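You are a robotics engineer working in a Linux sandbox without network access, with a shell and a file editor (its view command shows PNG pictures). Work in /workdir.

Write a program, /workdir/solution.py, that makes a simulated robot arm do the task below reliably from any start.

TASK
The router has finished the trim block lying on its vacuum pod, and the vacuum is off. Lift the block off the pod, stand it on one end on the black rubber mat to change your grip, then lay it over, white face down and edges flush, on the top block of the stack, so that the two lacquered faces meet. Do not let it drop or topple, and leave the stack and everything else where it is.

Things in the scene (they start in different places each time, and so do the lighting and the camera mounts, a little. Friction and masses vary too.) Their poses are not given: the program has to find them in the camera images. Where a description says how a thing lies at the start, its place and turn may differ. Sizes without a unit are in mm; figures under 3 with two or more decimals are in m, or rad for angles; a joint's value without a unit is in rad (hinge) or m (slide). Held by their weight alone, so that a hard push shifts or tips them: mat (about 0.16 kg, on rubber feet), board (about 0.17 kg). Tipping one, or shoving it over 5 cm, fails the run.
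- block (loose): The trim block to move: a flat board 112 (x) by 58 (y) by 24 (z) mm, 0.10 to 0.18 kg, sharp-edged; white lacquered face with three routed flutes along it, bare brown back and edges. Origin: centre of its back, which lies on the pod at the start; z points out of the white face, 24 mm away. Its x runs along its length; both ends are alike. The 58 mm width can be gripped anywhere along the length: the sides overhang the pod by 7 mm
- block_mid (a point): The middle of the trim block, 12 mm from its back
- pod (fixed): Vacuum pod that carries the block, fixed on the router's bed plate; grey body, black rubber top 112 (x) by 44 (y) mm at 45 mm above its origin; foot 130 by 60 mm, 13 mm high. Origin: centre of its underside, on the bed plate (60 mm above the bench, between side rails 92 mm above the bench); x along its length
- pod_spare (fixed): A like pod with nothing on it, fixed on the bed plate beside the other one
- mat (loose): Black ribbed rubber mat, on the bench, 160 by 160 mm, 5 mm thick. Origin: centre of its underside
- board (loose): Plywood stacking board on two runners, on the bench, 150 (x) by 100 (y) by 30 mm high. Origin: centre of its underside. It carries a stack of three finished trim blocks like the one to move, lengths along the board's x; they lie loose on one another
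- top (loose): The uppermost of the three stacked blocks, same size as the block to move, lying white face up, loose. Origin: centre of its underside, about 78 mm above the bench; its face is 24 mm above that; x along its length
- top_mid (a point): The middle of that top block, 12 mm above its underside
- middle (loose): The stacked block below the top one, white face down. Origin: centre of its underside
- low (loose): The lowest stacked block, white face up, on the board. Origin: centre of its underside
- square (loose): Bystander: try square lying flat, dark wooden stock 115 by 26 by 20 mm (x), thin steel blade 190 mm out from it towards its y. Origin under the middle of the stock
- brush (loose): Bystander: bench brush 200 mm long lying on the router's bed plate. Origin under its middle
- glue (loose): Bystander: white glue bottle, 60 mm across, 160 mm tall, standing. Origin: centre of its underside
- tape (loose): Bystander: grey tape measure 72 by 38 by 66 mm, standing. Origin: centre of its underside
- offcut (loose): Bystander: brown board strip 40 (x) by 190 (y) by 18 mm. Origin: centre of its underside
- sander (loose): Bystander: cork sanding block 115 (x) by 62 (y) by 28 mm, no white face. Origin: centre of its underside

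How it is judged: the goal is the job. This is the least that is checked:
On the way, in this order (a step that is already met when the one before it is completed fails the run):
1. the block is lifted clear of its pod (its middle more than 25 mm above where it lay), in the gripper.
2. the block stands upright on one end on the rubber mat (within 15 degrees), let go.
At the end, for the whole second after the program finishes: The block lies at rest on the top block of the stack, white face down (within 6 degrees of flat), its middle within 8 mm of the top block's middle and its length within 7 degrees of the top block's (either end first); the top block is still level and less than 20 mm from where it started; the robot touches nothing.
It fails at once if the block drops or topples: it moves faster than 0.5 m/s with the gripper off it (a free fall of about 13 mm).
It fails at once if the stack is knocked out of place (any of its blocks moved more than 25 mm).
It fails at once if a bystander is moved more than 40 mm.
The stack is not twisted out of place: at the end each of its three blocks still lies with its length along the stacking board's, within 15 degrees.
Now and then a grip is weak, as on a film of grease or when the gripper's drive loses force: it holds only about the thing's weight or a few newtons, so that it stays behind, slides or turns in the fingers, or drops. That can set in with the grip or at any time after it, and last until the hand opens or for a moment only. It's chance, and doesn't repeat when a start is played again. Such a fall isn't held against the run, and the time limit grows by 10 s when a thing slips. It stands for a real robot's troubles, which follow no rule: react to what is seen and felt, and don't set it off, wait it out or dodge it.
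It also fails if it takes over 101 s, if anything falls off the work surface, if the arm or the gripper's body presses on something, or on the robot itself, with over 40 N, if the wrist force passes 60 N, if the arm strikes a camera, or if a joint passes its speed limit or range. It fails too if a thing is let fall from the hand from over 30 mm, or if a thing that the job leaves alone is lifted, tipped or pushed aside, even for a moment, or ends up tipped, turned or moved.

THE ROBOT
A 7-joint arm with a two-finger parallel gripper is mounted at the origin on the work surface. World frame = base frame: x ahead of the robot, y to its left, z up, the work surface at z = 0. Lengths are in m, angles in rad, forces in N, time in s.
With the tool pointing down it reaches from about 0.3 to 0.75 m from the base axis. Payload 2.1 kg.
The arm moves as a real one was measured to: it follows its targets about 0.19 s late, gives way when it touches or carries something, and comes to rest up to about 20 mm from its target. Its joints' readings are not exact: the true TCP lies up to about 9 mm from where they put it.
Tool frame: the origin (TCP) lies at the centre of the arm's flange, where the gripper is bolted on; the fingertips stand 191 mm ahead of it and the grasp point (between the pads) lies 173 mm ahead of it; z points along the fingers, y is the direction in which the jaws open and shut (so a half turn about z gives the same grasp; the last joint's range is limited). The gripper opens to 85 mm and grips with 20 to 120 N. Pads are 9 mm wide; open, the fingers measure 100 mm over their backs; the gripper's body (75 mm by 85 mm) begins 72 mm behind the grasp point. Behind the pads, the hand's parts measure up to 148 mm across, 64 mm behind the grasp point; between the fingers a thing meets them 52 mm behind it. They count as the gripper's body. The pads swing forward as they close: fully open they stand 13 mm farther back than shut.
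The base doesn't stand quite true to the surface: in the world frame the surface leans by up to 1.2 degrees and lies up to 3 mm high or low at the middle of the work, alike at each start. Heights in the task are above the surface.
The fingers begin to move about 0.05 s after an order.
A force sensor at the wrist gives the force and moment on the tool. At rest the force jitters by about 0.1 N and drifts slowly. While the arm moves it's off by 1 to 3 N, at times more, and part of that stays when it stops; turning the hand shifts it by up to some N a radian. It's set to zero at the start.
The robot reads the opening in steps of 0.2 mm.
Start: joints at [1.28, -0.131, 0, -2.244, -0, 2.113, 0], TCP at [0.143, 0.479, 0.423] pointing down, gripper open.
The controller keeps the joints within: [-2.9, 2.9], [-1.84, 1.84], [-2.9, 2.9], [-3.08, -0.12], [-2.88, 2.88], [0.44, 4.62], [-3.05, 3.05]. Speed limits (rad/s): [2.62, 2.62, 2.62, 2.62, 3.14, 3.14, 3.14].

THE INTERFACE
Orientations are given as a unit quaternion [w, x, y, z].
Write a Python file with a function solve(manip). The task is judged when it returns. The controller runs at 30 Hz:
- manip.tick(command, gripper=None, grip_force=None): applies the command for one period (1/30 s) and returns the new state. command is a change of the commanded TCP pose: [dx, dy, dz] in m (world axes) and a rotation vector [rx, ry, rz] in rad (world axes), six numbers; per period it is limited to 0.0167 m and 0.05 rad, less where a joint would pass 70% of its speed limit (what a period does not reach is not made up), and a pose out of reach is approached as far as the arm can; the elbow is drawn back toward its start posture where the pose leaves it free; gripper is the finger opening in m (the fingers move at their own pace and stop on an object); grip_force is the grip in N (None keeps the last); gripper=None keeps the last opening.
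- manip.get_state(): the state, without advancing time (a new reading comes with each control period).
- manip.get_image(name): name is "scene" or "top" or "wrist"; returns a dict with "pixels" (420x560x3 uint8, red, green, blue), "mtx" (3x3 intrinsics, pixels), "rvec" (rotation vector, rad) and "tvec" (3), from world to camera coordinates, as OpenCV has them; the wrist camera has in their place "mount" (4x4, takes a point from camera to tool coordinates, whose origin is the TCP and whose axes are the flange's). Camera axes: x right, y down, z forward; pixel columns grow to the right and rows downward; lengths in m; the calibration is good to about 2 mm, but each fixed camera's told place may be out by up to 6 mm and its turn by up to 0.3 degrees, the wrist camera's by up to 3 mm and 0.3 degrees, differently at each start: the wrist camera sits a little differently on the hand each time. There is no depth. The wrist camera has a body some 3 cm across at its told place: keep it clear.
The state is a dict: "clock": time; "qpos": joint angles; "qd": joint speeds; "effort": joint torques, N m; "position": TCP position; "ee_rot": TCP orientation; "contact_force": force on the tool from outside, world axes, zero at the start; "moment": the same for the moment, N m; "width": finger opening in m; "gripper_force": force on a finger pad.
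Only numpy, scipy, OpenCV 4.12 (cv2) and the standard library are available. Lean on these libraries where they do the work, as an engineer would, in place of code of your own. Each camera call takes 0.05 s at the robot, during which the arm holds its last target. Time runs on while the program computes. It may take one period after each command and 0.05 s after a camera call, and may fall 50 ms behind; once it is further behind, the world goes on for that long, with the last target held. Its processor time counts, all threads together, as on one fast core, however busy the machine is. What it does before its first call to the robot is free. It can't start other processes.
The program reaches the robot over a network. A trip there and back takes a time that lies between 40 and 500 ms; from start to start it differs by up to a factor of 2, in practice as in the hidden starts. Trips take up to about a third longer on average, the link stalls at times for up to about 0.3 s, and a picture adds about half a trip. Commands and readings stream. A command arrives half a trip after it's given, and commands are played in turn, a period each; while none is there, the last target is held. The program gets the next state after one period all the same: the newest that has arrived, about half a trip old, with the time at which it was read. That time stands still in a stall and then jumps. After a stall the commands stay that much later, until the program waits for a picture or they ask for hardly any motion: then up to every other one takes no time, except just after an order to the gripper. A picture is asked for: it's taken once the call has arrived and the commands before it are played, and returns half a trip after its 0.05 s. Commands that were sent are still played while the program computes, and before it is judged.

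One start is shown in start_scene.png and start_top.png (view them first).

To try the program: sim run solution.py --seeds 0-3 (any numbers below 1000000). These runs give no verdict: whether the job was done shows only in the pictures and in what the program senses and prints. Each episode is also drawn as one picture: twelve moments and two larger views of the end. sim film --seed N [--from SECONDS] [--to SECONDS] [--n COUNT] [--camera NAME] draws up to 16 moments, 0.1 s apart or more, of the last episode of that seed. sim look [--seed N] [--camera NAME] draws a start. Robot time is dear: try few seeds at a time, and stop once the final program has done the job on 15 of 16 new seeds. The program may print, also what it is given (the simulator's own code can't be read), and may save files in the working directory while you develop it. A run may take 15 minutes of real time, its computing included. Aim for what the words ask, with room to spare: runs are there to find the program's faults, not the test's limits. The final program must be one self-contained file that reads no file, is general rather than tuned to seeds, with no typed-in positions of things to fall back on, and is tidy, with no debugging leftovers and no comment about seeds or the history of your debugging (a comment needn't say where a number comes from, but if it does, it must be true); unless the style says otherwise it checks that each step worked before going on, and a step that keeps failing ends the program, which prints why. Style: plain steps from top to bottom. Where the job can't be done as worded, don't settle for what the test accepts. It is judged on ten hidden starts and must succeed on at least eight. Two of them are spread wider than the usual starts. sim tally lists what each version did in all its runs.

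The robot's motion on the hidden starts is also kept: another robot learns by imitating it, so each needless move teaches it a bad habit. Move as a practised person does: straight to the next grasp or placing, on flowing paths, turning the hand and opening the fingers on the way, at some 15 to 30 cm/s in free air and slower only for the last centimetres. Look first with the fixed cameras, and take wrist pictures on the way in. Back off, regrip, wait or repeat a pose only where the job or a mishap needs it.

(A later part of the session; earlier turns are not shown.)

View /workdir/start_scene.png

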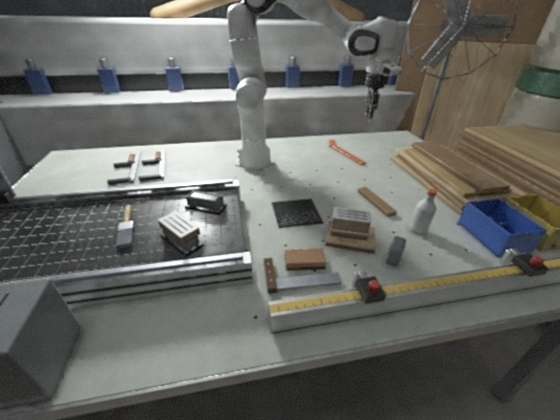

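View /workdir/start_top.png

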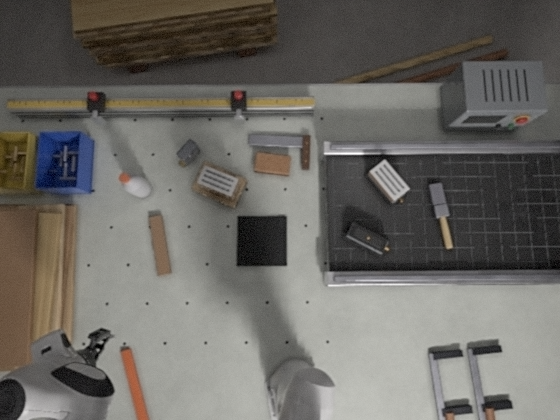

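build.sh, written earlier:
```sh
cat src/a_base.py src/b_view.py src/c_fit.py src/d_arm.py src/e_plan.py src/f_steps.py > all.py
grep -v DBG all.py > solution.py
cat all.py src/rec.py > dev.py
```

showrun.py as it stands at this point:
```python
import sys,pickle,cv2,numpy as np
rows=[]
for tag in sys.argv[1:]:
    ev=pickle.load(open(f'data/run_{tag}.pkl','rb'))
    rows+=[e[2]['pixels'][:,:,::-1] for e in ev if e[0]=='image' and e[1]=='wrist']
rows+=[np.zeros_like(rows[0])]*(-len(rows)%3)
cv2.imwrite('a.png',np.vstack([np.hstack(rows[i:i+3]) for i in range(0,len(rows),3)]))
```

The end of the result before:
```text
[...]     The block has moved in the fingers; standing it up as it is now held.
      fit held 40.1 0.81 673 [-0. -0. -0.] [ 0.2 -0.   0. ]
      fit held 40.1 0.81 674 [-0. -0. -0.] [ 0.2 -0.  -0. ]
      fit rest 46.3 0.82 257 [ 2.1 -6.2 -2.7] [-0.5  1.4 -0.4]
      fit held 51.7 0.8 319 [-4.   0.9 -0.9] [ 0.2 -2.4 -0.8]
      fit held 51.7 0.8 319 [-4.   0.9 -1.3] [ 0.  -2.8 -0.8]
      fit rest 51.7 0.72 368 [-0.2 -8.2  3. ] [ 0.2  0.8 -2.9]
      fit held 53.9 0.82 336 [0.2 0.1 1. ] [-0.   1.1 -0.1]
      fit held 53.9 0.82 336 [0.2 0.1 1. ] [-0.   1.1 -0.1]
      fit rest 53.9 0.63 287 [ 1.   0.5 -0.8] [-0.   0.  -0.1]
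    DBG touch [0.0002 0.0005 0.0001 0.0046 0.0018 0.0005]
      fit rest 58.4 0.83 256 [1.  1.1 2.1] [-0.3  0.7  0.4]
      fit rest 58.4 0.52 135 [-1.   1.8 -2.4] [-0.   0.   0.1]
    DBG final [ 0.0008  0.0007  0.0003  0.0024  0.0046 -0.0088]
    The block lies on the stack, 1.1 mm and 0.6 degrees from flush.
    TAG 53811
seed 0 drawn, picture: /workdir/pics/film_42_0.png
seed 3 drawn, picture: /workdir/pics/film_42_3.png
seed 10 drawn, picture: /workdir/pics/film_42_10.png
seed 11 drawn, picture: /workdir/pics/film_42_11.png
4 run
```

```bash
cd /workdir; for p in 0:31281 3:42271 10:11058 11:53811; do cp data/run_${p#*:}.pkl data/run_e${p%:*}.pkl; done; cat > t11.py <<'E'
for f in ['all','util']: exec(open(f+'.py').read())
ims=[]
for tag in sys.argv[1:]:
    ev=pickle.load(open(f'data/run_{tag}.pkl','rb'));I=[(i,e) for i,e in enumerate(ev) if e[0]=='image'];first=View(I[0][1][2])
    for k,(i,e) in enumerate(I):
        if e[1]=='scene':
            top,sc=View(I[k-1][1][2]),View(e[2]);t=time.process_time()
            try:b=find_fallen(first,top,sc)
            except Failure as x: print(x);b=pose((.5,0,0))
            print(tag,b[:3,3],b[2,:3],agreement(top,b)[0],agreement(sc,b)[0],time.process_time()-t)
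            d=np.clip(np.abs(top.rgb-first.rgb).max(2)*4,0,255).astype(np.uint8)
            nxt=[w for j,w in I[k+1:] if w[1]=='wrist']
            ims+=[cv2.cvtColor(d[60:330,60:500],cv2.COLOR_GRAY2BGR)[:270,:440],draw(top,[b],z=2,size=(220,135)),draw(sc,[b],z=2,size=(220,135)),cv2.resize(nxt[0][2]['pixels'][:,:,::-1],(440,270)) if nxt else np.zeros((270,440,3),np.uint8)]
sheet(ims,4)
E
python3 t11.py e0 e3 e10 e11
```

View /workdir/a.png

View /workdir/pics/film_42_3.png

```text
e0 [0.702 0.073 0.017] [-0.  0. -1.] 0.6320410575386277 0.6129606073385472 2.1954264299999995
e3 [0.485 0.098 0.012] [0. 0. 1.] 0.6991445761872521 0.45328694379241863 2.096277466
e10 [ 0.563 -0.236  0.082] [0. 1. 0.] 0.451383496907054 0.26361516910851873 3.2559629510000008
e10 [ 0.472 -0.029  0.034] [0. 0. 1.] 0.9032618165907225 0.41587475097705423 2.0624281050000004
e11 [0.487 0.062 0.009] [0. 0. 1.] 0.7001934838980804 0.29120260091371997 2.169543868
```

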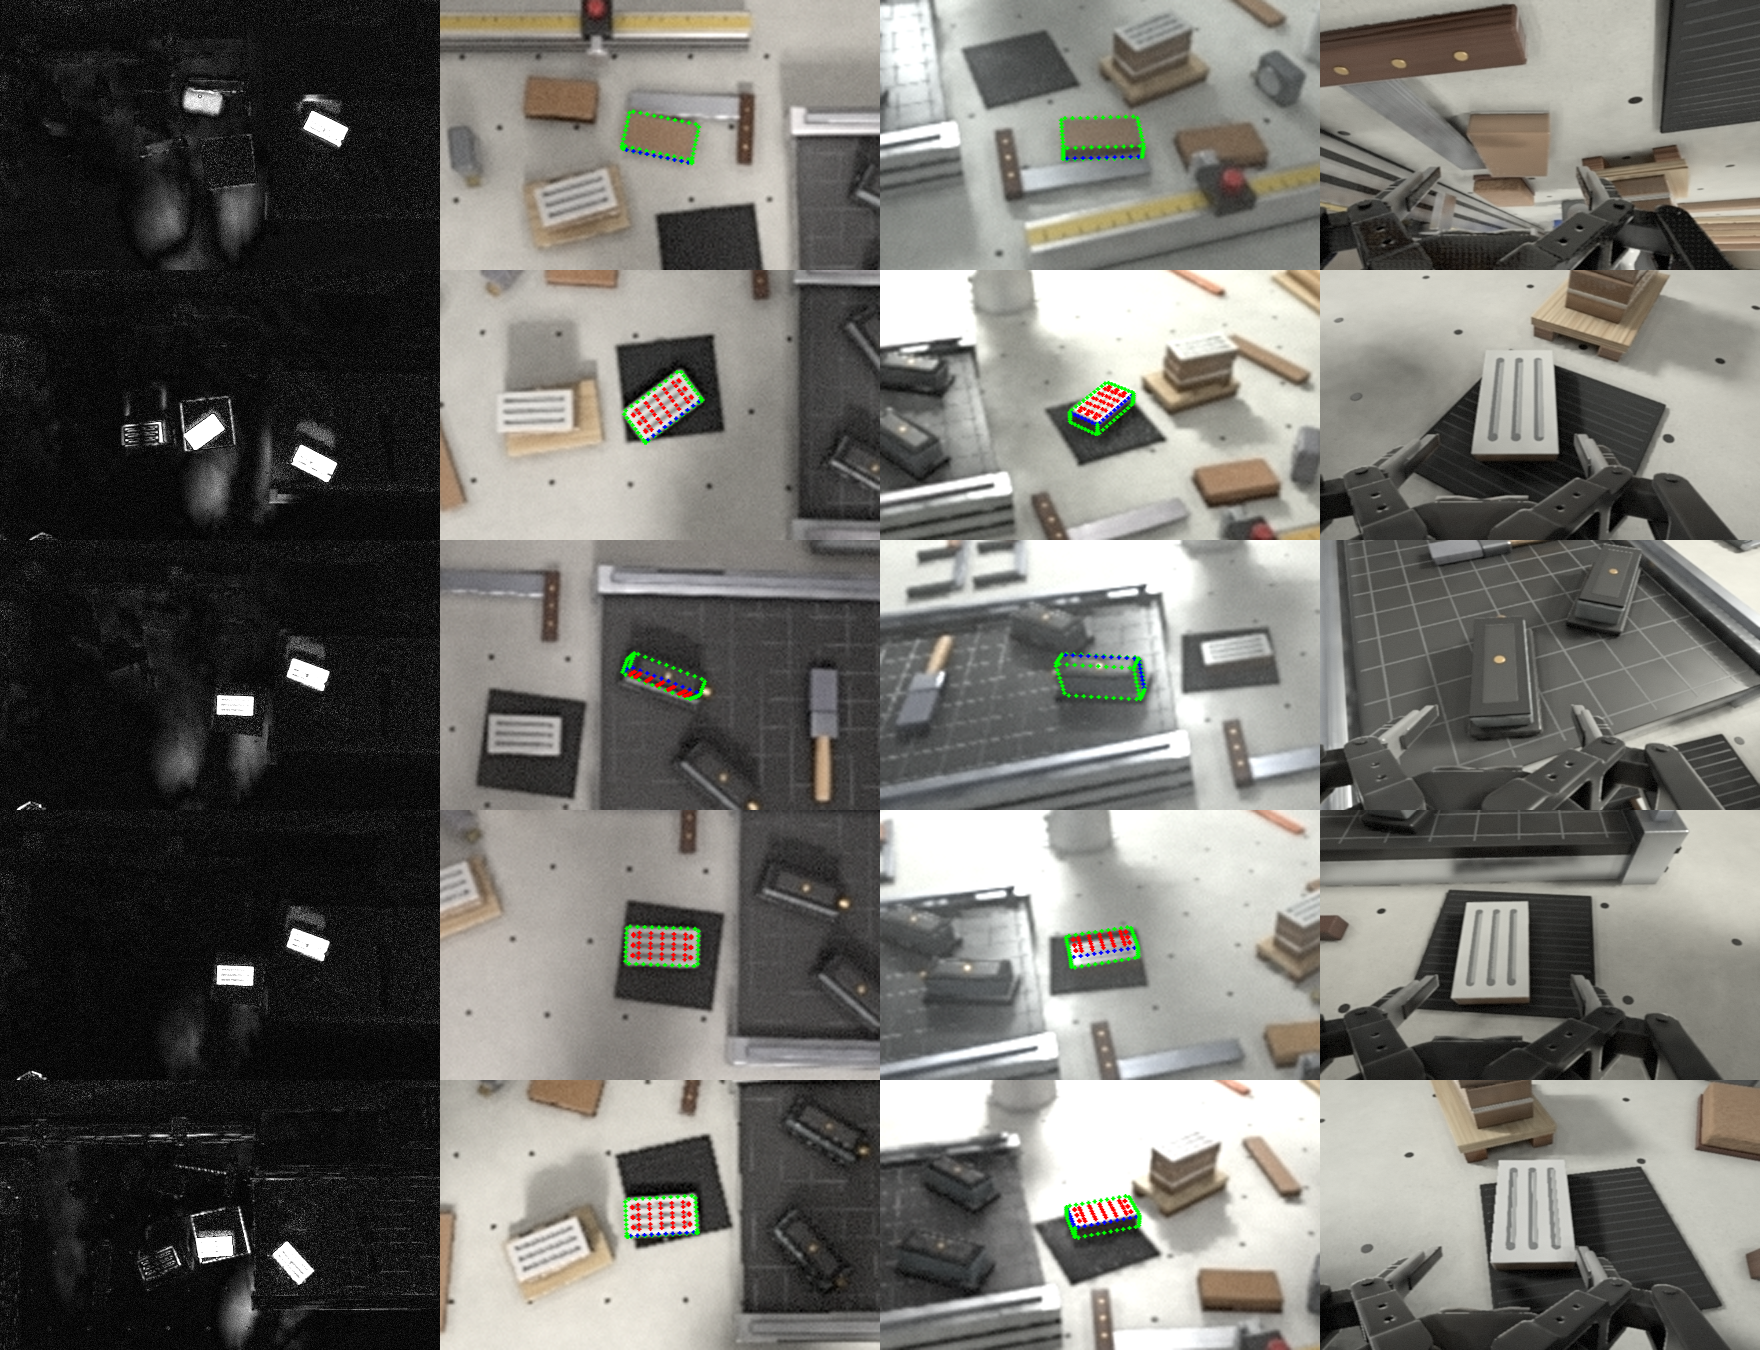

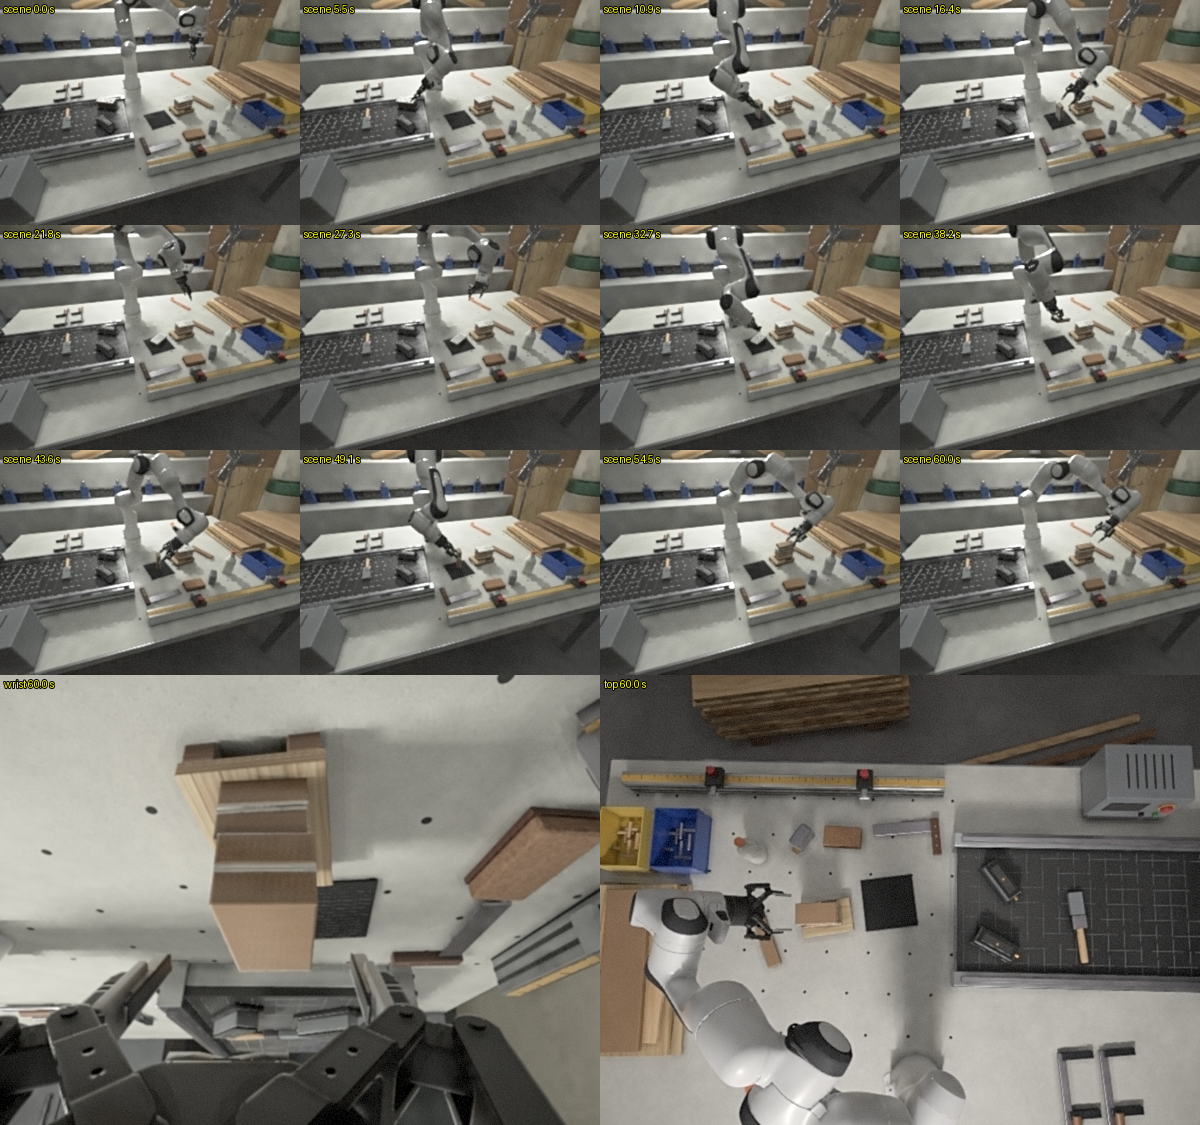

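```bash
cd /workdir; python3 - <<'E'
for f in ['all','util']: exec(open(f+'.py').read())
for tag,a,b in (('e3',30.6,32.6),('e11',32.3,34.4)):
  ev=pickle.load(open(f'data/run_{tag}.pkl','rb'))
  for e in [e for e in ev if e[0]=='tick' and a<e[4]['clock']<b][::2]:
    s=e[4];T=pose(s['position']);T[:3,:3]=Rotation.from_quat(s['ee_rot'],scalar_first=True).as_matrix();h=T@HAND_IN_TOOL
    print(round(s['clock'],2),e[5][:5],h[:3,3],s['contact_force'].round(1),e[2] and round(e[2],3),round(s['width'],4),round(s['gripper_force']))
  print()
E
```

```text
30.64 [ 0.502  0.078  0.026 -0.914  0.781] [0.517 0.061 0.049] [-0.3 -2.9 -0.3] None 0.085 0
30.71 [ 0.501  0.078  0.025 -0.914  0.781] [0.515 0.065 0.046] [ 0.  -2.2 -0.2] None 0.085 0
30.77 [ 0.501  0.079  0.025 -0.914  0.781] [0.512 0.069 0.042] [-0.3 -2.3 -0.2] 0.085 0.085 0
30.84 [ 0.501  0.079  0.025 -0.914  0.781] [0.51  0.072 0.04 ] [-0.6 -1.7 -0.7] 0.08 0.085 0
30.91 [ 0.501  0.079  0.025 -0.914  0.781] [0.508 0.074 0.037] [-0.9 -2.4 -0.7] 0.076 0.085 0
30.98 [ 0.501  0.079  0.025 -0.914  0.781] [0.507 0.075 0.035] [-0.8 -1.9 -0.3] 0.071 0.085 0
31.03 [ 0.501  0.079  0.025 -0.914  0.781] [0.505 0.076 0.034] [-0.6 -1.8 -0.4] 0.066 0.085 0
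31.11 [ 0.501  0.079  0.025 -0.914  0.781] [0.504 0.077 0.032] [-0.4 -2.  -0.9] 0.062 0.085 0
31.18 [ 0.501  0.079  0.025 -0.914  0.781] [0.503 0.078 0.031] [-1.1 -1.9 -1. ] 0.057 0.0814 0
31.24 [ 0.501  0.079  0.025 -0.914  0.781] [0.502 0.078 0.03 ] [-0.8 -1.7 -0.9] 0.052 0.0767 0
31.31 [ 0.501  0.079  0.025 -0.914  0.781] [0.502 0.078 0.03 ] [-0.8 -1.9 -1.1] 0.0 0.0722 0
31.38 [ 0.501  0.079  0.025 -0.914  0.781] [0.502 0.078 0.03 ] [-0.7 -1.9 -1. ] 0.0 0.0675 0
31.43 [ 0.501  0.079  0.025 -0.914  0.781] [0.502 0.078 0.03 ] [-0.7 -2.1 -1. ] 0.0 0.0643 0
31.51 [ 0.501  0.079  0.025 -0.914  0.781] [0.502 0.077 0.03 ] [ 1.2 -1.4  0.9] 0.0 0.0581 2
31.57 [ 0.501  0.079  0.025 -0.914  0.781] [0.502 0.077 0.03 ] [ 1.1 -5.1  7. ] None 0.0553 65
31.64 [ 0.501  0.079  0.026 -0.914  0.781] [0.503 0.077 0.03 ] [ 0.3 -2.4  1.3] None 0.0545 85
31.71 [ 0.501  0.079  0.029 -0.914  0.781] [0.503 0.077 0.03 ] [ 0.1 -2.6  1.3] None 0.0545 85
31.77 [ 0.501  0.079  0.035 -0.914  0.78 ] [0.503 0.077 0.031] [-0.5 -2.7  0.8] None 0.0545 84
31.84 [ 0.501  0.079  0.043 -0.915  0.779] [0.503 0.077 0.03 ] [-0.3 -2.2  0.5] None 0.0572 18
31.91 [ 0.501  0.079  0.052 -0.916  0.776] [0.502 0.077 0.029] [-0.3 -2.1 -0.9] None 0.0577 9
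31.98 [ 0.501  0.079  0.065 -0.919  0.771] [0.502 0.077 0.028] [-0.3 -2.3 -0.5] None 0.0577 9
32.04 [ 0.501  0.079  0.079 -0.924  0.762] [0.502 0.077 0.028] [-0.5 -2.2 -1.5] None 0.0577 9
32.11 [ 0.501  0.079  0.095 -0.931  0.748] [0.502 0.077 0.029] [ 0.1 -2.6 -1.2] None 0.0577 9
32.16 [ 0.501  0.079  0.112 -0.942  0.727] [0.502 0.078 0.029] [-0.4 -2.5 -1.6] None 0.0577 9
32.24 [ 0.502  0.079  0.129 -0.957  0.7  ] [0.502 0.078 0.03 ] [-0.7 -2.5 -2.8] None 0.0577 8
32.31 [ 0.502  0.08   0.145 -0.975  0.665] [0.501 0.079 0.034] [-0.9 -2.4 -2.7] None 0.0575 8
32.38 [ 0.502  0.08   0.159 -0.997  0.624] [0.501 0.08  0.04 ] [-2.6 -2.7 -2.9] None 0.0572 9
32.43 [ 0.503  0.081  0.172 -1.022  0.577] [0.502 0.08  0.048] [-0.5 -1.9 -2. ] None 0.0521 0
32.51 [ 0.503  0.081  0.178 -1.036  0.551] [0.505 0.08  0.062] [-1.3 -3.1 -3.1] 0.085 0.0346 0
32.58 [ 0.503  0.081  0.177 -1.035  0.553] [0.509 0.08  0.078] [ 0.8 -3.4 -2.7] 0.085 0.0184 0

32.33 [ 0.497  0.037  0.022 -1.504  0.775] [0.5   0.014 0.049] [ 0.7 -0.5  0.2] None 0.085 0
32.39 [ 0.497  0.037  0.021 -1.504  0.775] [0.501 0.018 0.044] [-0.3 -0.6  0.9] None 0.085 0
32.46 [ 0.497  0.038  0.021 -1.504  0.775] [0.501 0.023 0.039] [-0.6  0.8  0.4] 0.085 0.085 0
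32.52 [ 0.497  0.038  0.021 -1.504  0.775] [0.501 0.027 0.035] [ 0.4  0.7 -0.3] 0.08 0.085 0
32.59 [ 0.497  0.038  0.021 -1.504  0.775] [0.501 0.03  0.032] [-2.2 -3.  12.6] 0.076 0.085 0
32.66 [ 0.497  0.038  0.021 -1.504  0.775] [0.502 0.029 0.031] [-3.6 -1.1  8.7] 0.071 0.085 0
32.73 [ 0.497  0.038  0.021 -1.504  0.775] [0.502 0.029 0.031] [-4.1 -0.9 11.3] 0.066 0.085 0
32.79 [ 0.497  0.038  0.021 -1.504  0.775] [0.503 0.029 0.031] [-3.9 -1.4 12.1] 0.062 0.085 0
32.86 [ 0.497  0.038  0.021 -1.504  0.775] [0.504 0.029 0.031] [-3.1 -1.5 10.6] 0.057 0.0844 0
32.92 [ 0.497  0.038  0.021 -1.504  0.775] [0.504 0.029 0.031] [-1.5 -1.6  8.6] 0.052 0.08 0
32.98 [ 0.497  0.038  0.021 -1.504  0.775] [0.504 0.029 0.031] [-1.1 -2.1  7.4] 0.0 0.076 0
33.07 [ 0.497  0.038  0.021 -1.504  0.775] [0.504 0.029 0.03 ] [-2.7 -3.4  9.7] 0.0 0.0698 1
33.12 [ 0.497  0.038  0.021 -1.504  0.775] [0.503 0.029 0.03 ] [-2.  -2.8  9. ] 0.0 0.066 1
33.19 [ 0.497  0.038  0.021 -1.504  0.775] [0.503 0.029 0.03 ] [-1.7 -2.5  9.6] 0.0 0.0613 1
33.25 [ 0.497  0.038  0.021 -1.504  0.775] [0.502 0.029 0.03 ] [-0.5 -3.7 10.4] 0.0 0.0575 13
33.33 [ 0.497  0.038  0.021 -1.504  0.775] [0.503 0.029 0.031] [-0.8 -3.4 10.9] None 0.0545 84
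33.39 [ 0.497  0.038  0.023 -1.504  0.775] [0.503 0.029 0.031] [-0.4 -3.5  9.1] None 0.0545 84
33.46 [ 0.497  0.038  0.026 -1.504  0.775] [0.503 0.029 0.031] [-0.3 -3.4  8.7] None 0.0545 84
33.52 [ 0.497  0.038  0.032 -1.503  0.774] [0.503 0.029 0.031] [ 0.  -3.6  8.6] None 0.0545 84
33.59 [ 0.497  0.038  0.039 -1.5    0.773] [0.503 0.029 0.031] [-0.1 -3.5  8.6] None 0.0545 84
33.66 [ 0.497  0.038  0.049 -1.495  0.77 ] [0.503 0.029 0.031] [ 0.1 -3.5  8.2] None 0.0545 84
33.73 [ 0.497  0.038  0.061 -1.486  0.766] [0.503 0.029 0.031] [-0.1 -3.5  8.1] None 0.0545 84
33.79 [ 0.497  0.038  0.075 -1.47   0.758] [0.503 0.029 0.031] [ 0.1 -3.9  8.2] None 0.0545 84
33.86 [ 0.498  0.038  0.09  -1.446  0.745] [0.503 0.029 0.031] [ 1.  -4.1  6.7] None 0.0545 84
33.92 [ 0.498  0.038  0.105 -1.412  0.728] [0.502 0.029 0.031] [ 1.  -4.3  5.6] None 0.0545 84
33.99 [ 0.498  0.038  0.12  -1.37   0.707] [0.502 0.03  0.031] [ 0.9 -3.   2.8] None 0.0545 84
34.06 [ 0.499  0.038  0.134 -1.321  0.682] [0.501 0.032 0.032] [ 0.1 -1.6 -1.5] None 0.0545 84
34.12 [ 0.5    0.038  0.146 -1.267  0.655] [0.499 0.036 0.034] [ 0.4 -0.6 -3.3] None 0.0545 84
34.18 [ 0.5    0.038  0.157 -1.209  0.625] [0.497 0.039 0.038] [-0.2  0.5 -4. ] None 0.0545 84
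34.25 [ 0.501  0.038  0.166 -1.148  0.594] [0.496 0.042 0.045] [-1.5 -0.1 -3. ] None 0.0545 84
34.32 [ 0.502  0.038  0.174 -1.084  0.562] [0.495 0.044 0.055] [-0.7  0.3 -2.2] None 0.0545 84
34.38 [ 0.502  0.038  0.182 -1.018  0.529] [0.494 0.045 0.067] [-0.2 -0.3 -1.8] None 0.0545 84
```

```bash
cd /workdir && sh build.sh && wc -l solution.py && cat solution.py | head -520
```

```bash
cd /workdir && cat build.sh t11.py inject.py; sim tally
```

```text
901 solution.py
"""Turn a trim block over, by standing it on the mat, and lay it on the stack.

The hand grips the block's width near one end, leaning 45 degrees. A quarter turn stands the
block on its other end, the open hand swings over to the block's back, and a second quarter
turn lays it face down. The top camera gives the layout; a wrist picture on the way in to
each grip and each placing gives the last millimetres. The job itself is in do_job, at the end.

Units are m, rad, N and s. Poses are 4x4 matrices. A block's frame lies at its middle, with x
towards the end that is gripped and z out of the white face. The hand's frame is the tool's,
moved to the point between the pads. A grip is the hand's pose in the block's frame.
"""
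import copy
import itertools

import cv2
import numpy as np
from scipy.interpolate import BSpline
from scipy.ndimage import gaussian_filter1d
from scipy.optimize import differential_evolution, least_squares
from scipy.spatial.transform import Rotation

cv2.setNumThreads(1)

LENGTH, WIDTH, THICK = 0.112, 0.058, 0.024
HALF = np.array([LENGTH, WIDTH, THICK]) / 2
LACQUER = 0.0025
FLUTE_LENGTH, FLUTE_WIDTH, FLUTE_PITCH = 0.090, 0.007, 0.016
MAT_SIDE = 0.160
MAT_TOP, BED_TOP, RAIL_TOP, STACK_TOP, POD_TOP, GLUE_TOP = 0.005, 0.060, 0.092, 0.102, 0.105, 0.160
WORKSPACE = np.array([[0.22, -0.60], [0.80, 0.60]])  # corners of the area that is searched
DEGREE = np.pi / 180


class Failure(Exception):
    """The job cannot go on; the message says why."""


class Mishap(Exception):
    """A step went wrong and the hand is empty. block is where the block should be, if known."""

    def __init__(self, message, block=None):
        super().__init__(message)
        self.block = block


# ---------------------------------------------------------------- geometry

def pose(position=(0, 0, 0), yaw=0.0, pitch=0.0, roll=0.0):
    T = np.eye(4)
    T[:3, :3] = Rotation.from_euler("ZYX", [yaw, pitch, roll]).as_matrix()
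    T[:3, 3] = position
    return T


def nudges(v):
    """Poses from (..., 6) vectors of shift and rotation vector."""
    T = np.zeros(v.shape[:-1] + (4, 4))
    T[..., :3, :3] = Rotation.from_rotvec(v[..., 3:]).as_matrix()
    T[..., :3, 3] = v[..., :3]
    T[..., 3, 3] = 1
    return T


def difference(a, b):
    """Shift and rotation vector, in world axes, that take pose b to pose a (or batches of them)."""
    turn = Rotation.from_matrix(a[..., :3, :3] @ b[..., :3, :3].swapaxes(-1, -2))
    return np.concatenate([a[..., :3, 3] - b[..., :3, 3], turn.as_rotvec()], axis=-1)


def moved(T, v):
    """Pose T after a shift and a rotation vector in world axes."""
    out = nudges(v)
    out[:3, :3] = out[:3, :3] @ T[:3, :3]
    out[:3, 3] += T[:3, 3]
    return out


def levelled(T):
    """Pose T, tilted so that its most nearly vertical axis is vertical."""
    axis = T[:3, np.argmax(abs(T[2, :3]))]
    return moved(T, np.r_[0, 0, 0, Rotation.align_vectors([0, 0, np.sign(axis[2])], axis)[0].as_rotvec()])


def apply(T, points):
    """Points (n, 3) carried by one pose or by a batch of poses."""
    return points @ T[..., :3, :3].swapaxes(-1, -2) + T[..., None, :3, 3]


def box(half, middle=(0, 0, 0)):
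    return np.array(list(itertools.product((-1, 1), repeat=3))) * half + middle


inverse = np.linalg.inv
END_FOR_END = pose(yaw=np.pi)
FACE_TO_FACE = pose((0, 0, THICK), pitch=np.pi)


# ---------------------------------------------------------------- pictures

class View:
    """A picture and the pose of the camera that took it. tool is given for the wrist camera."""

    def __init__(self, image, tool=None):
        if tool is None:
            to_camera = nudges(np.r_[np.ravel(image["tvec"]), np.ravel(image["rvec"])])
        else:
            to_camera = inverse(tool @ image["mount"])
        self.eye = inverse(to_camera)[:3, 3]
        self.matrix = image["mtx"] @ to_camera[:3]
        self.rgb = image["pixels"].astype(np.float32)
        red, green, blue = cv2.split(self.rgb)
        self.light = np.log((red + green + blue) / 3 + 10)
        self.gap = 1.2 if tool is None else 2.5  # pixels from an edge to where its sides are read
        self.light_and_brown = cv2.GaussianBlur(
            cv2.merge([self.light, (red - blue) / (red + blue + 30)]), (0, 0), self.gap / 2)
        self.unhidden = np.pad(np.ones_like(self.light)[1:-1, 1:-1], 1)

    def project(self, points):
        p = points @ self.matrix[:, :3].T + self.matrix[:, 3]
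        return p[..., :2] / np.maximum(p[..., 2:], 1e-3)

    def slide(self, point, height):
        """The point on the same line of sight that lies at the given height."""
        return self.eye + (point - self.eye) * (height - self.eye[2]) / (point[2] - self.eye[2])

    def hide(self, points):
        """Leave out the part of the picture that these points' convex hull covers."""
        cv2.fillConvexPoly(self.unhidden, cv2.convexHull(self.project(points).astype(np.int32)), 0)

    def shows(self, pixels):
        return sample(self.unhidden, pixels) > 0.5

    def plan(self, channel, height, step):
        """A channel redrawn as a map of the workspace on a level plane; columns run along x."""
        (x, y), size = WORKSPACE[0], np.ptp(WORKSPACE, axis=0) / step
        to_world = np.array([[step, 0, x], [0, step, y], [0, 0, height], [0, 0, 1]])
        return cv2.warpPerspective(channel, self.matrix @ to_world, size.astype(int),
                                   flags=cv2.INTER_LINEAR | cv2.WARP_INVERSE_MAP,
                                   borderMode=cv2.BORDER_REPLICATE)


def sample(channel, pixels):
    """A channel's values at (..., n, 2) pixel coordinates."""
    grid = pixels.astype(np.float32).reshape(-1, pixels.shape[-2], 2)
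    values = cv2.remap(channel, grid, None, cv2.INTER_LINEAR, borderMode=cv2.BORDER_REPLICATE)
    return values.reshape(pixels.shape[:-1] + channel.shape[2:])


def patch(shape, yaw, step, reach):
    """A map kernel that shows shape(x, y), turned by yaw."""
    n = 2 * int(reach / step) + 1
    x, y = np.meshgrid(*[(np.arange(3 * n) - (3 * n - 1) / 2) * step / 3] * 2)
    fine = shape(x * np.cos(yaw) + y * np.sin(yaw), y * np.cos(yaw) - x * np.sin(yaw))
    return cv2.resize(fine.astype(np.float32), (n, n), interpolation=cv2.INTER_AREA)


def peaks(maps, step, count):
    """The best (score, xy, index of the map), at least 6 cm apart, in a pile of score maps."""
    best, found = np.max(maps, axis=0), []
    for _ in range(count):
        _, score, _, (col, row) = cv2.minMaxLoc(best)
        found.append((score, WORKSPACE[0] + step * np.array([col, row]),
                      np.argmax([scores[row, col] for scores in maps])))
        cv2.circle(best, (col, row), int(0.06 / step), -9.0, -1)
    return found


def find_blocks(top):
    """The block on its pod and the stack's top block, by correlation with their flutes."""
    def field(x, y):
        return (abs(x) < FLUTE_LENGTH / 2 + 0.007) & (abs(y) < 1.5 * FLUTE_PITCH)

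    def flutes(x, y):
        across = abs((y + FLUTE_PITCH / 2) % FLUTE_PITCH - FLUTE_PITCH / 2)
        return field(x, y) & (abs(x) < FLUTE_LENGTH / 2) & (across < FLUTE_WIDTH / 2)

    def surroundings(peak):
        x, y = ((peak[1] - WORKSPACE[0]) / step)
        return np.median(cv2.getRectSubPix(light, (55, 55), (x, y)))

    heights = POD_TOP + THICK, STACK_TOP
    step, yaws, maps = 0.003, np.arange(0, 180, 5) * DEGREE, []
    light = top.plan(top.light, np.mean(heights), step)
    detail = np.clip(light - cv2.GaussianBlur(light, (0, 0), 2), -0.15, 0.15)
    for yaw in yaws:
        area, dark = patch(field, yaw, step, 0.06), patch(flutes, yaw, step, 0.06)
        kernel = area * dark.sum() / area.sum() - dark
        energy = cv2.filter2D(detail ** 2 + 0.001, -1, area)
        maps.append(cv2.filter2D(detail, -1, kernel / np.linalg.norm(kernel)) / np.sqrt(energy))
    faces = peaks(maps, step, 2)
    if faces[1][0] < 0.6:
        raise Failure("the top camera does not show two fluted white faces")
    faces.sort(key=surroundings)  # the block on the pod has the dark bed plate around it
    return [pose(top.slide(np.r_[xy, np.mean(heights)], height) - (0, 0, THICK / 2), yaws[index])
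            for (_, xy, index), height in zip(faces, heights)]


def find_mat(top):
    """The middle of the evenly dark square."""
    step, maps = 0.005, []
    light = top.plan(np.log(top.rgb.max(axis=2) + 10), MAT_TOP, step)
    for yaw in np.arange(0, 90, 10) * DEGREE:
        inner, edge, outer = (patch(lambda x, y: np.maximum(abs(x), abs(y)) < MAT_SIDE / 2 + grow,
                                    yaw, step, 0.135) for grow in (-0.005, 0.003, 0.014))
        inner, rim = inner / inner.sum(), (outer - edge) / (outer - edge).sum()
        mean = cv2.filter2D(light, -1, inner)
        unevenness = np.sqrt(abs(cv2.filter2D(light ** 2, -1, inner) - mean ** 2))
        maps.append(cv2.filter2D(light, -1, rim) - mean - unevenness)
    score, xy, _ = peaks(maps, step, 1)[0]
    if score < 0.25:
        raise Failure("the top camera does not show the mat")
    return np.r_[xy, MAT_TOP]


def find_glue(top):
    """Where the glue bottle stands: under the small orange disc that is its cap."""
    step = 0.003
    red, green, blue = cv2.split(top.plan(top.rgb, GLUE_TOP, step) + 10)
    orange = np.minimum((red - green) / (red + green), (green - blue) / (green + blue))
    orange = cv2.GaussianBlur(orange, (0, 0), 1.5)
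    ring = patch(lambda x, y: abs(np.hypot(x, y) - 0.024) < 0.003, 0, step, 0.03) > 0.5
    return peaks([orange - cv2.dilate(orange, ring.astype(np.uint8))], step, 1)[0][1]


class Cell:
    """The layout as the top camera shows it, with a map of how high things may stand."""
    STEP = 0.005

    def __init__(self, top):
        self.first_view = top
        self.block, self.stack = find_blocks(top)
        self.mat = find_mat(top)
        bright = top.plan(top.rgb.max(axis=2), BED_TOP, self.STEP)
        bed = np.float32(bright < 0.55 * np.percentile(bright, 70))
        cv2.circle(bed, self.on_map(self.mat), round(0.8 * MAT_SIDE / self.STEP), 0, -1)
        bed = cv2.morphologyEx(bed, cv2.MORPH_OPEN, self.disc(0.015))
        heights = RAIL_TOP * cv2.dilate(bed, self.disc(0.03))
        berth = 0.015  # extra room above loose things
        for block, height in ((self.block, POD_TOP), (self.stack, STACK_TOP + berth)):
            cv2.fillConvexPoly(heights, cv2.convexHull(self.on_map(apply(block, box(HALF)))), height)
        glue = self.on_map(find_glue(top))
        for radius, height in ((0.055, GLUE_TOP - 2 * berth), (0.03, GLUE_TOP + berth)):
            cv2.circle(heights, glue, round(radius / self.STEP), height, -1)
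        self.heights = cv2.dilate(heights, self.disc(0.02))

    def on_map(self, points):
        return np.round((points[..., :2] - WORKSPACE[0]) / self.STEP).astype(np.int32)

    def disc(self, radius):
        return cv2.getStructuringElement(cv2.MORPH_ELLIPSE, (2 * round(radius / self.STEP) + 1,) * 2)

    def clearance(self, points):
        """The least height of (..., n, 3) points above what stands under them."""
        return np.min(points[..., 2] - sample(self.heights, self.on_map(points)), axis=-1)

    def highest(self, a, b):
        """The top of the tallest thing near the line from a to b; never less than the pod's."""
        near = cv2.dilate(self.heights, self.disc(0.03))
        return max(POD_TOP, sample(near, self.on_map(np.linspace(a[:2], b[:2], 50))).max())


# ---------------------------------------------------------------- a block's pose from its edges

OUTLINE, LACQUER_LINE, FLUTE = range(3)
CHANCE, SEEN, WELL_SEEN = 0.35, 0.48, 0.58  # levels of agreement between a picture and a pose


def block_edges():
    """Points on a block's edges: place, span, way inwards, normals of both faces, kind, worth."""
    rows = []

    def line(middle, half, count, *rest):
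        for f in (2 * np.arange(count) + 1) / count - 1:
            rows.append((middle + f * half, 2 * half / count, *rest))

    axes = x, y, z = np.eye(3)
    for along, (i, j) in enumerate([(1, 2), (0, 2), (0, 1)]):
        for si, sj in itertools.product((-1, 1), repeat=2):
            a, b, half, count = si * axes[i], sj * axes[j], HALF * axes[along], (10, 8, 6)[along]
            line(HALF * (a + b), half, count, -a - b, (a, b), OUTLINE, 1)
            if b[2] > 0:
                line(HALF * (a + b) - LACQUER * z, half, count, -z, (a, a), LACQUER_LINE, 1)
    for offset, side in itertools.product((-1, 0, 1), (-1, 1)):
        middle = offset * FLUTE_PITCH * y + HALF * z
        line(middle + side * FLUTE_WIDTH / 2 * y, FLUTE_LENGTH / 2 * x, 5, -side * y, (z, z), FLUTE, 0.5)
        line(middle + side * FLUTE_LENGTH / 2 * x, 0.002 * y, 2, -side * x, (z, z), FLUTE, 5)
    return [np.array(column) for column in zip(*rows)]


EDGE, EDGE_SPAN, EDGE_INWARD, EDGE_FACES, EDGE_KIND, EDGE_WORTH = block_edges()
EDGE_IS_WOOD = EDGE_FACES[:, 1, 2] < 0.5


def edges_in(view, blocks):
    """For a pose or a batch of poses: each edge point's pixel, inward normal and weight.

    The weight goes by the length of edge that the point stands for in the picture: nothing
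    if it faces away, and half on a crease between two faces, which may be lit alike.
    """
    pixel, along, inward = (view.project(apply(blocks, EDGE + d))
                            for d in (0, EDGE_SPAN, 0.001 * EDGE_INWARD))
    normal = (along - pixel)[..., ::-1] * (1, -1)
    length = np.hypot(normal[..., 0], normal[..., 1]) + 1e-9
    normal *= (np.sign(np.einsum("...i,...i", normal, inward - pixel)) / length)[..., None]
    eye = apply(inverse(blocks), view.eye[None])
    first, second = (eye[..., 0, :] @ faces.T - np.sum(faces * EDGE, axis=1)
                     > 0.06 * np.linalg.norm(eye, axis=-1) for faces in EDGE_FACES.swapaxes(0, 1))
    shown = np.where(EDGE_KIND == OUTLINE, (first ^ second) + 0.5 * (first & second & EDGE_IS_WOOD), first)
    return pixel, normal, shown * length * EDGE_WORTH


def agreement(view, blocks):
    """Per pose: the share of the block's edges and colours that the picture shows there, and
    the weight of edge that this share is taken over."""
    pixel, normal, weight = edges_in(view, blocks)
    inside, outside = (sample(view.light_and_brown, pixel + gap * normal)
                       for gap in (view.gap, -view.gap))
    darker, browner = (outside[..., 0] - inside[..., 0]) / 0.15, (inside[..., 1] - outside[..., 1]) / 0.06
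    contrast = np.choose(EDGE_KIND, [np.hypot(darker, browner), browner, darker])
    contrast = np.maximum(contrast, 0) ** 2
    wood = np.clip((inside[..., 1] - 0.03) / 0.06, 0, 1)
    colour = np.where(EDGE_IS_WOOD, 0.3 + 0.7 * wood, 1 - 0.7 * wood)
    support = np.where(view.shows(pixel), contrast / (contrast + 0.5) * colour, CHANCE)
    return np.average(support, axis=-1, weights=weight), weight.sum(axis=-1)


def evidence(view, blocks):
    share, weight = agreement(view, blocks)
    return (share - CHANCE) * weight


def best_of(score, size):
    """The vector in the cube from -1 to 1 with the highest score, which takes batches."""
    return differential_evolution(
        lambda v: -score(v.T), [(-1, 1)] * size, x0=np.zeros(size),
        strategy="randtobest1bin", mutation=(0.4, 0.8), maxiter=35, popsize=15, tol=0, rng=0,
        polish=False, updating="deferred", vectorized=True).x


def fit_block(view, guess, spread, pivot=None):
    """A block's pose near guess in a wrist picture: a broad search, then a fit to the edges.

    spread is how far guess may be out, as shifts along and turns about the axes of pivot:
    by default the world's axes, at the block's middle.
    """
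    pivot = pose(guess[:3, 3]) if pivot is None else pivot
    offset = inverse(pivot) @ guess

    def block(v):
        return pivot @ nudges(v * spread) @ offset

    v = best_of(lambda v: evidence(view, block(v)) - 6 * np.sum(v ** 2, axis=1), 6)
    for reach in (3.0, 2.0, 1.5):
        pixel, normal, shown = edges_in(view, block(v))
        steps = np.arange(-reach - 1, reach + 1.1, 0.5)
        rgb = sample(view.rgb, pixel[:, None] + steps[:, None] * normal[:, None])
        change = rgb[:, 4:] - rgb[:, :-4]
        strength = np.choose(EDGE_KIND[:, None], [np.linalg.norm(change, axis=2),
                                                  3 * (change[..., 0] - change[..., 2]),
                                                  -change.sum(axis=2)])
        weight = np.maximum(strength - 0.7 * strength.max(axis=1, keepdims=True), 1e-6)
        found = pixel + normal * (weight @ steps[2:-2] / weight.sum(axis=1))[:, None]
        trust = (shown > 0) * view.shows(pixel) * np.clip((strength.max(axis=1) - 8) / 25, 0, 1)

        def misses(v):
            across = np.sum((view.project(apply(block(v), EDGE)) - found) * normal, axis=1)
            return np.r_[trust * across, 2 * v]

        v = least_squares(misses, v, loss="soft_l1", f_scale=0.5, max_nfev=6).x
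    return block(v)


def best_seen(view, blocks):
    return blocks[np.argmax(evidence(view, np.array(blocks)))]


def is_seen(view, block, level=SEEN):
    return agreement(view, block)[0] > level


def fit_resting(view, guess):
    """A block that rests near guess, or None. The search widens if the first fit is poor."""
    guess = levelled(guess)
    block = fit_block(view, guess, np.r_[0.027, 0.027, 0.016, np.array([2, 2, 7]) * DEGREE])
    if not is_seen(view, block, WELL_SEEN):
        spread = np.r_[0.035, 0.035, 0.02, np.array([15, 15, 20]) * DEGREE]
        block = best_seen(view, [block] + [fit_block(view, g, spread) for g in (guess, block)])
    return block if is_seen(view, block) else None


def fit_held(view, hand, grip):
    """The grip as it is now. A block that has slipped may have turned far about the pads."""
    def fit(turn, slide, swing):
        spread = np.r_[slide, 0.004, slide, np.array([1.5, swing, 1.5]) * DEGREE]
        return fit_block(view, hand @ pose(pitch=turn * DEGREE) @ inverse(grip), spread, hand)

    block = fit(0, 0.01, 2.5)
    turns = [0] if is_seen(view, block, WELL_SEEN) else range(-90, 91, 30)
    slipped = best_seen(view, [fit(turn, 0.025, 25) for turn in turns])
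    if evidence(view, slipped) > (1.1 if has_slipped(slipped, block) else 1.3) * evidence(view, block):
        block = slipped
    if not is_seen(view, block):
        raise Failure("the fingers hold something, but the wrist camera does not show the block")
    return inverse(block) @ hand


def fit_underneath(view, block, top_block):
    """The stack's top block, known to within millimetres, with block just above it or on it."""
    view = copy.deepcopy(view)
    view.hide(apply(block, box(HALF)))
    return fit_block(view, top_block, np.r_[0.007, 0.007, 0.005, np.array([0.5, 0.5, 3]) * DEGREE])


def has_slipped(a, b):
    change = difference(a, b)
    return np.linalg.norm(change[:3]) > 0.015 or np.linalg.norm(change[3:]) > 7 * DEGREE


def find_fallen(first_view, top, scene):
    """The block at rest on any of its sides, wherever the top camera's picture has changed."""
    changed = np.float32(cv2.GaussianBlur(np.abs(top.rgb - first_view.rgb).max(axis=2), (0, 0), 1) > 14)
    step, fits = 0.005, []
    spots = peaks([cv2.GaussianBlur(top.plan(changed, BED_TOP, step), (0, 0), 3)], step, 3)
    sides = [pose(), pose(pitch=np.pi), pose(roll=np.pi / 2), pose(pitch=-np.pi / 2)]
    for (_, xy, _), side in itertools.product(spots, sides):
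        def blocks(v):
            height = abs(side[2, :3]) @ HALF + (v[..., 2:3] + 0.9) * 0.06
            middle = top.slide(np.r_[xy, BED_TOP], height) + v[..., :3] * (0.035, 0.035, 0)
            return nudges(np.concatenate([middle, v[..., 3:] * (0, 0, np.pi)], axis=-1)) @ side

        def score(v):
            new = sample(changed, top.project(apply(blocks(v), box(HALF / 2)))).mean(axis=-1)
            return (agreement(top, blocks(v))[0] + agreement(scene, blocks(v))[0]) / 2 * (0.5 + new / 2)

        v = best_of(score, 4)
        fits.append((blocks(v), score(v)))
    block, score = max(fits, key=lambda fit: fit[1])
    if score < 0.25:
        raise Failure("the fixed cameras do not show where the block has fallen")
    return block


# ---------------------------------------------------------------- the arm

PERIOD = 1 / 30
HAND_IN_TOOL = pose((0, 0, 0.168))  # the grasp point with the fingers at the block's width
TOOL_IN_HAND = inverse(HAND_IN_TOOL)
DOWN = pose(roll=np.pi)
OPEN, GRIP_FORCE = 0.085, 80.0
SPEED, TURN_RATE, ACCELERATION = 0.28, 1.2, 0.5
JOINT_RATE = np.array([1.1, 0.8, 1.1, 0.9, 1.6, 1.5, 1.6])
LEVER = np.array([1, 1, 1, 0.1, 0.1, 0.1])  # weighs a turn as the shift it gives 10 cm away

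# The hand apart from its fingers: body, knuckles, camera and wrist.
HAND_POINTS = np.vstack([box((0.0375, 0.0425, 0.02), (0, 0, -0.087)), box((0.018, 0.074, 0), (0, 0, -0.059)),
                         box((0.012, 0.015, 0.012), (-0.072, -0.018, -0.149)),
                         box((0.045, 0.045, 0.03), (0, 0, -0.19))])
# The outline of one half of the hand, as far as the wrist camera sees it.
KNUCKLE = np.array([[-0.015, 0.034, -0.042], [-0.015, 0.1, -0.042], [-0.015, 0.1, -0.12],
                    [-0.015, -0.01, -0.105]])

LINKS = np.array([pose((a, 0, 0), roll=twist * np.pi / 2) @ pose((0, 0, d)) for a, d, twist in [
    (0, 0.333, 0), (0, 0, -1), (0, 0.316, 1), (0.0825, 0, 1), (-0.0825, 0.384, -1), (0, 0, 1),
    (0.088, 0.107, 1)]])
POSTURE = np.array([1.28, -0.131, 0, -2.244, 0, 2.113, 0])
ELBOW_PULL = np.array([0, 1, 1, 1, 1, 1, 0])
EASY_RANGE = np.array([[-2.6, -1.5, -2.6, -2.85, -2.5, 0.75, -2.75], [2.6, 1.5, 2.6, -1.15, 2.5, 2.5, 2.75]])

# Fitted to logged motion of the arm.
JOINT_FRICTION = np.array([0.81, 1.05, 0.35, 0.82, 0.77, 0.61, 0.41])
JOINT_STIFFNESS = np.array([39, 50, 33, 17, 36, 25, 10])
TOOL_STIFFNESS = np.array([340, 340, 340, 10, 10, 10])
ELBOW_RATE, ARM_LAG = 0.5, 0.22


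def kinematics(joints):
    """The tool's pose and the Jacobian for (..., 7) joint angles."""
    turns = nudges(joints.reshape(-1, 1) * (0, 0, 0, 0, 0, 1)).reshape(joints.shape + (4, 4))
    frames = np.stack(list(itertools.accumulate(np.moveaxis(LINKS @ turns, -3, 0), np.matmul)), axis=-3)
    axes, origins = frames[..., :3, 2], frames[..., :3, 3]
    columns = np.concatenate([np.cross(axes, origins[..., -1:, :] - origins), axes], axis=-1)
    return frames[..., -1, :, :], columns.swapaxes(-1, -2)


def joint_step(joints, jacobian, motion, pull):
    """The change of the joints for a tool motion, with the elbow drawn back by the share pull."""
    drift = pull * ELBOW_PULL * (POSTURE - joints)
    rest = motion[..., None] - jacobian @ drift[..., None]
    back = jacobian.swapaxes(-1, -2)
    return drift + (back @ np.linalg.solve(jacobian @ back + 1e-4 * np.eye(6), rest))[..., 0]


def hand_pose(way):
    """The hand's pose at a waypoint (x, y, z, yaw, lean, roll); at zero angles it points down."""
    return pose(way[:3], *way[3:]) @ DOWN


def waypoint(hand):
    """The waypoint of a hand pose. Yaw is wound as the last joint's range has it."""
    yaw, lean, roll = Rotation.from_matrix((hand @ DOWN)[:3, :3]).as_euler("ZYX")
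    bearing = np.arctan2(hand[1, 3], hand[0, 3])
    return np.r_[hand[:3, 3], bearing + (yaw - bearing + np.pi) % (2 * np.pi) - np.pi, lean, roll]


def backed_off(way, distance):
    return np.r_[way[:3] - distance * hand_pose(way)[:3, 2], way[3:]]


def lifted(way, rise):
    return way + (0, 0, rise, 0, 0, 0)


def at_least(way, height):
    return lifted(way, max(0, height - way[2]))


def trajectory(joints, ways, speed, end_speed):
    """One waypoint per period on a curve that rounds the corners between ways.

    It speeds up, cruises as fast as the joints allow, and takes the last 15 mm no faster
```

```text
cat src/a_base.py src/b_view.py src/c_fit.py src/d_arm.py src/e_plan.py src/f_steps.py > all.py
grep -v DBG all.py > solution.py
cat all.py src/rec.py > dev.py
for f in ['all','util']: exec(open(f+'.py').read())
ims=[]
for tag in sys.argv[1:]:
    ev=pickle.load(open(f'data/run_{tag}.pkl','rb'));I=[(i,e) for i,e in enumerate(ev) if e[0]=='image'];first=View(I[0][1][2])
    for k,(i,e) in enumerate(I):
        if e[1]=='scene':
            top,sc=View(I[k-1][1][2]),View(e[2]);t=time.process_time()
            try:b=find_fallen(first,top,sc)
            except Failure as x: print(x);b=pose((.5,0,0))
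            print(tag,b[:3,3],b[2,:3],agreement(top,b)[0],agreement(sc,b)[0],time.process_time()-t)
            d=np.clip(np.abs(top.rgb-first.rgb).max(2)*4,0,255).astype(np.uint8)
            nxt=[w for j,w in I[k+1:] if w[1]=='wrist']
            ims+=[cv2.cvtColor(d[60:330,60:500],cv2.COLOR_GRAY2BGR)[:270,:440],draw(top,[b],z=2,size=(220,135)),draw(sc,[b],z=2,size=(220,135)),cv2.resize(nxt[0][2]['pixels'][:,:,::-1],(440,270)) if nxt else np.zeros((270,440,3),np.uint8)]
sheet(ims,4)
import sys,re
tags={int(m[1]):int(m[2]) for l in open('seeds.txt') if (m:=re.match(r'seed (\d+).*\t\s+(\d+) ',l))}
plan={tags[k]:v for k,v in eval(sys.argv[1]).items()}
open('dev2.py','w').write(open('dev.py').read()+f'''
_PLAN={plan}
_t0=_Rec.tick
def _t(s,c,g=None,f=None):
    n,t,dur,op=_PLAN[s.tag];a=_A[0]
    if not hasattr(s,'n'): s.n=0;s.k=0;s.was=None
    if a.held_width and not s.was: s.n+=1;s.k=0
    s.was=a.held_width;s.k+=1
    if s.n==n and a.held_width:
        if t*30<=s.k<(t+dur)*30: g=op
        elif (t+dur)*30<=s.k<(t+dur)*30+2: g=0.
    return _t0(s,c,g,f)
_Rec.tick=_t
''')
print(plan)
version 1, grab.py: 2 runs, on seeds 0-1; peak wrist force 0 N, highest fall 0 mm, largest shift of a thing to be left alone 0 mm
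version 2, grab.py: 16 runs, on seeds 0-15; peak wrist force 0 N, highest fall 0 mm, largest shift of a thing to be left alone 0 mm
version 3, exp1.py: 1 runs, on seeds 0; peak wrist force 1 N, highest fall 0 mm, largest shift of a thing to be left alone 0 mm
version 4, dev.py: 2 runs, on seeds 0,3; peak wrist force 9 N, highest fall 49 mm, largest shift of a thing to be left alone 2 mm
version 5, dev.py: 3 runs, on seeds 0-1,13; peak wrist force 8 N, highest fall 0 mm, largest shift of a thing to be left alone 0 mm
version 6, dev.py: 4 runs, on seeds 1,6,12-13; peak wrist force 31 N, highest fall 0 mm, largest shift of a thing to be left alone 0 mm
version 7, dev.py: 4 runs, on seeds 2,9,12,14; peak wrist force 7 N, highest fall 0 mm, largest shift of a thing to be left alone 0 mm
version 8, dev.py: 4 runs, on seeds 4-5,7-8; peak wrist force 9 N, highest fall 0 mm, largest shift of a thing to be left alone 0 mm
version 9, dev2.py: 2 runs, on seeds 5,8; peak wrist force 6 N, highest fall 0 mm, largest shift of a thing to be left alone 0 mm
version 10, dev2.py: 4 runs, on seeds 0,3,10-11; peak wrist force 13 N, highest fall 54 mm, largest shift of a thing to be left alone 10 mm
The program as it stands hasn't run.
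```

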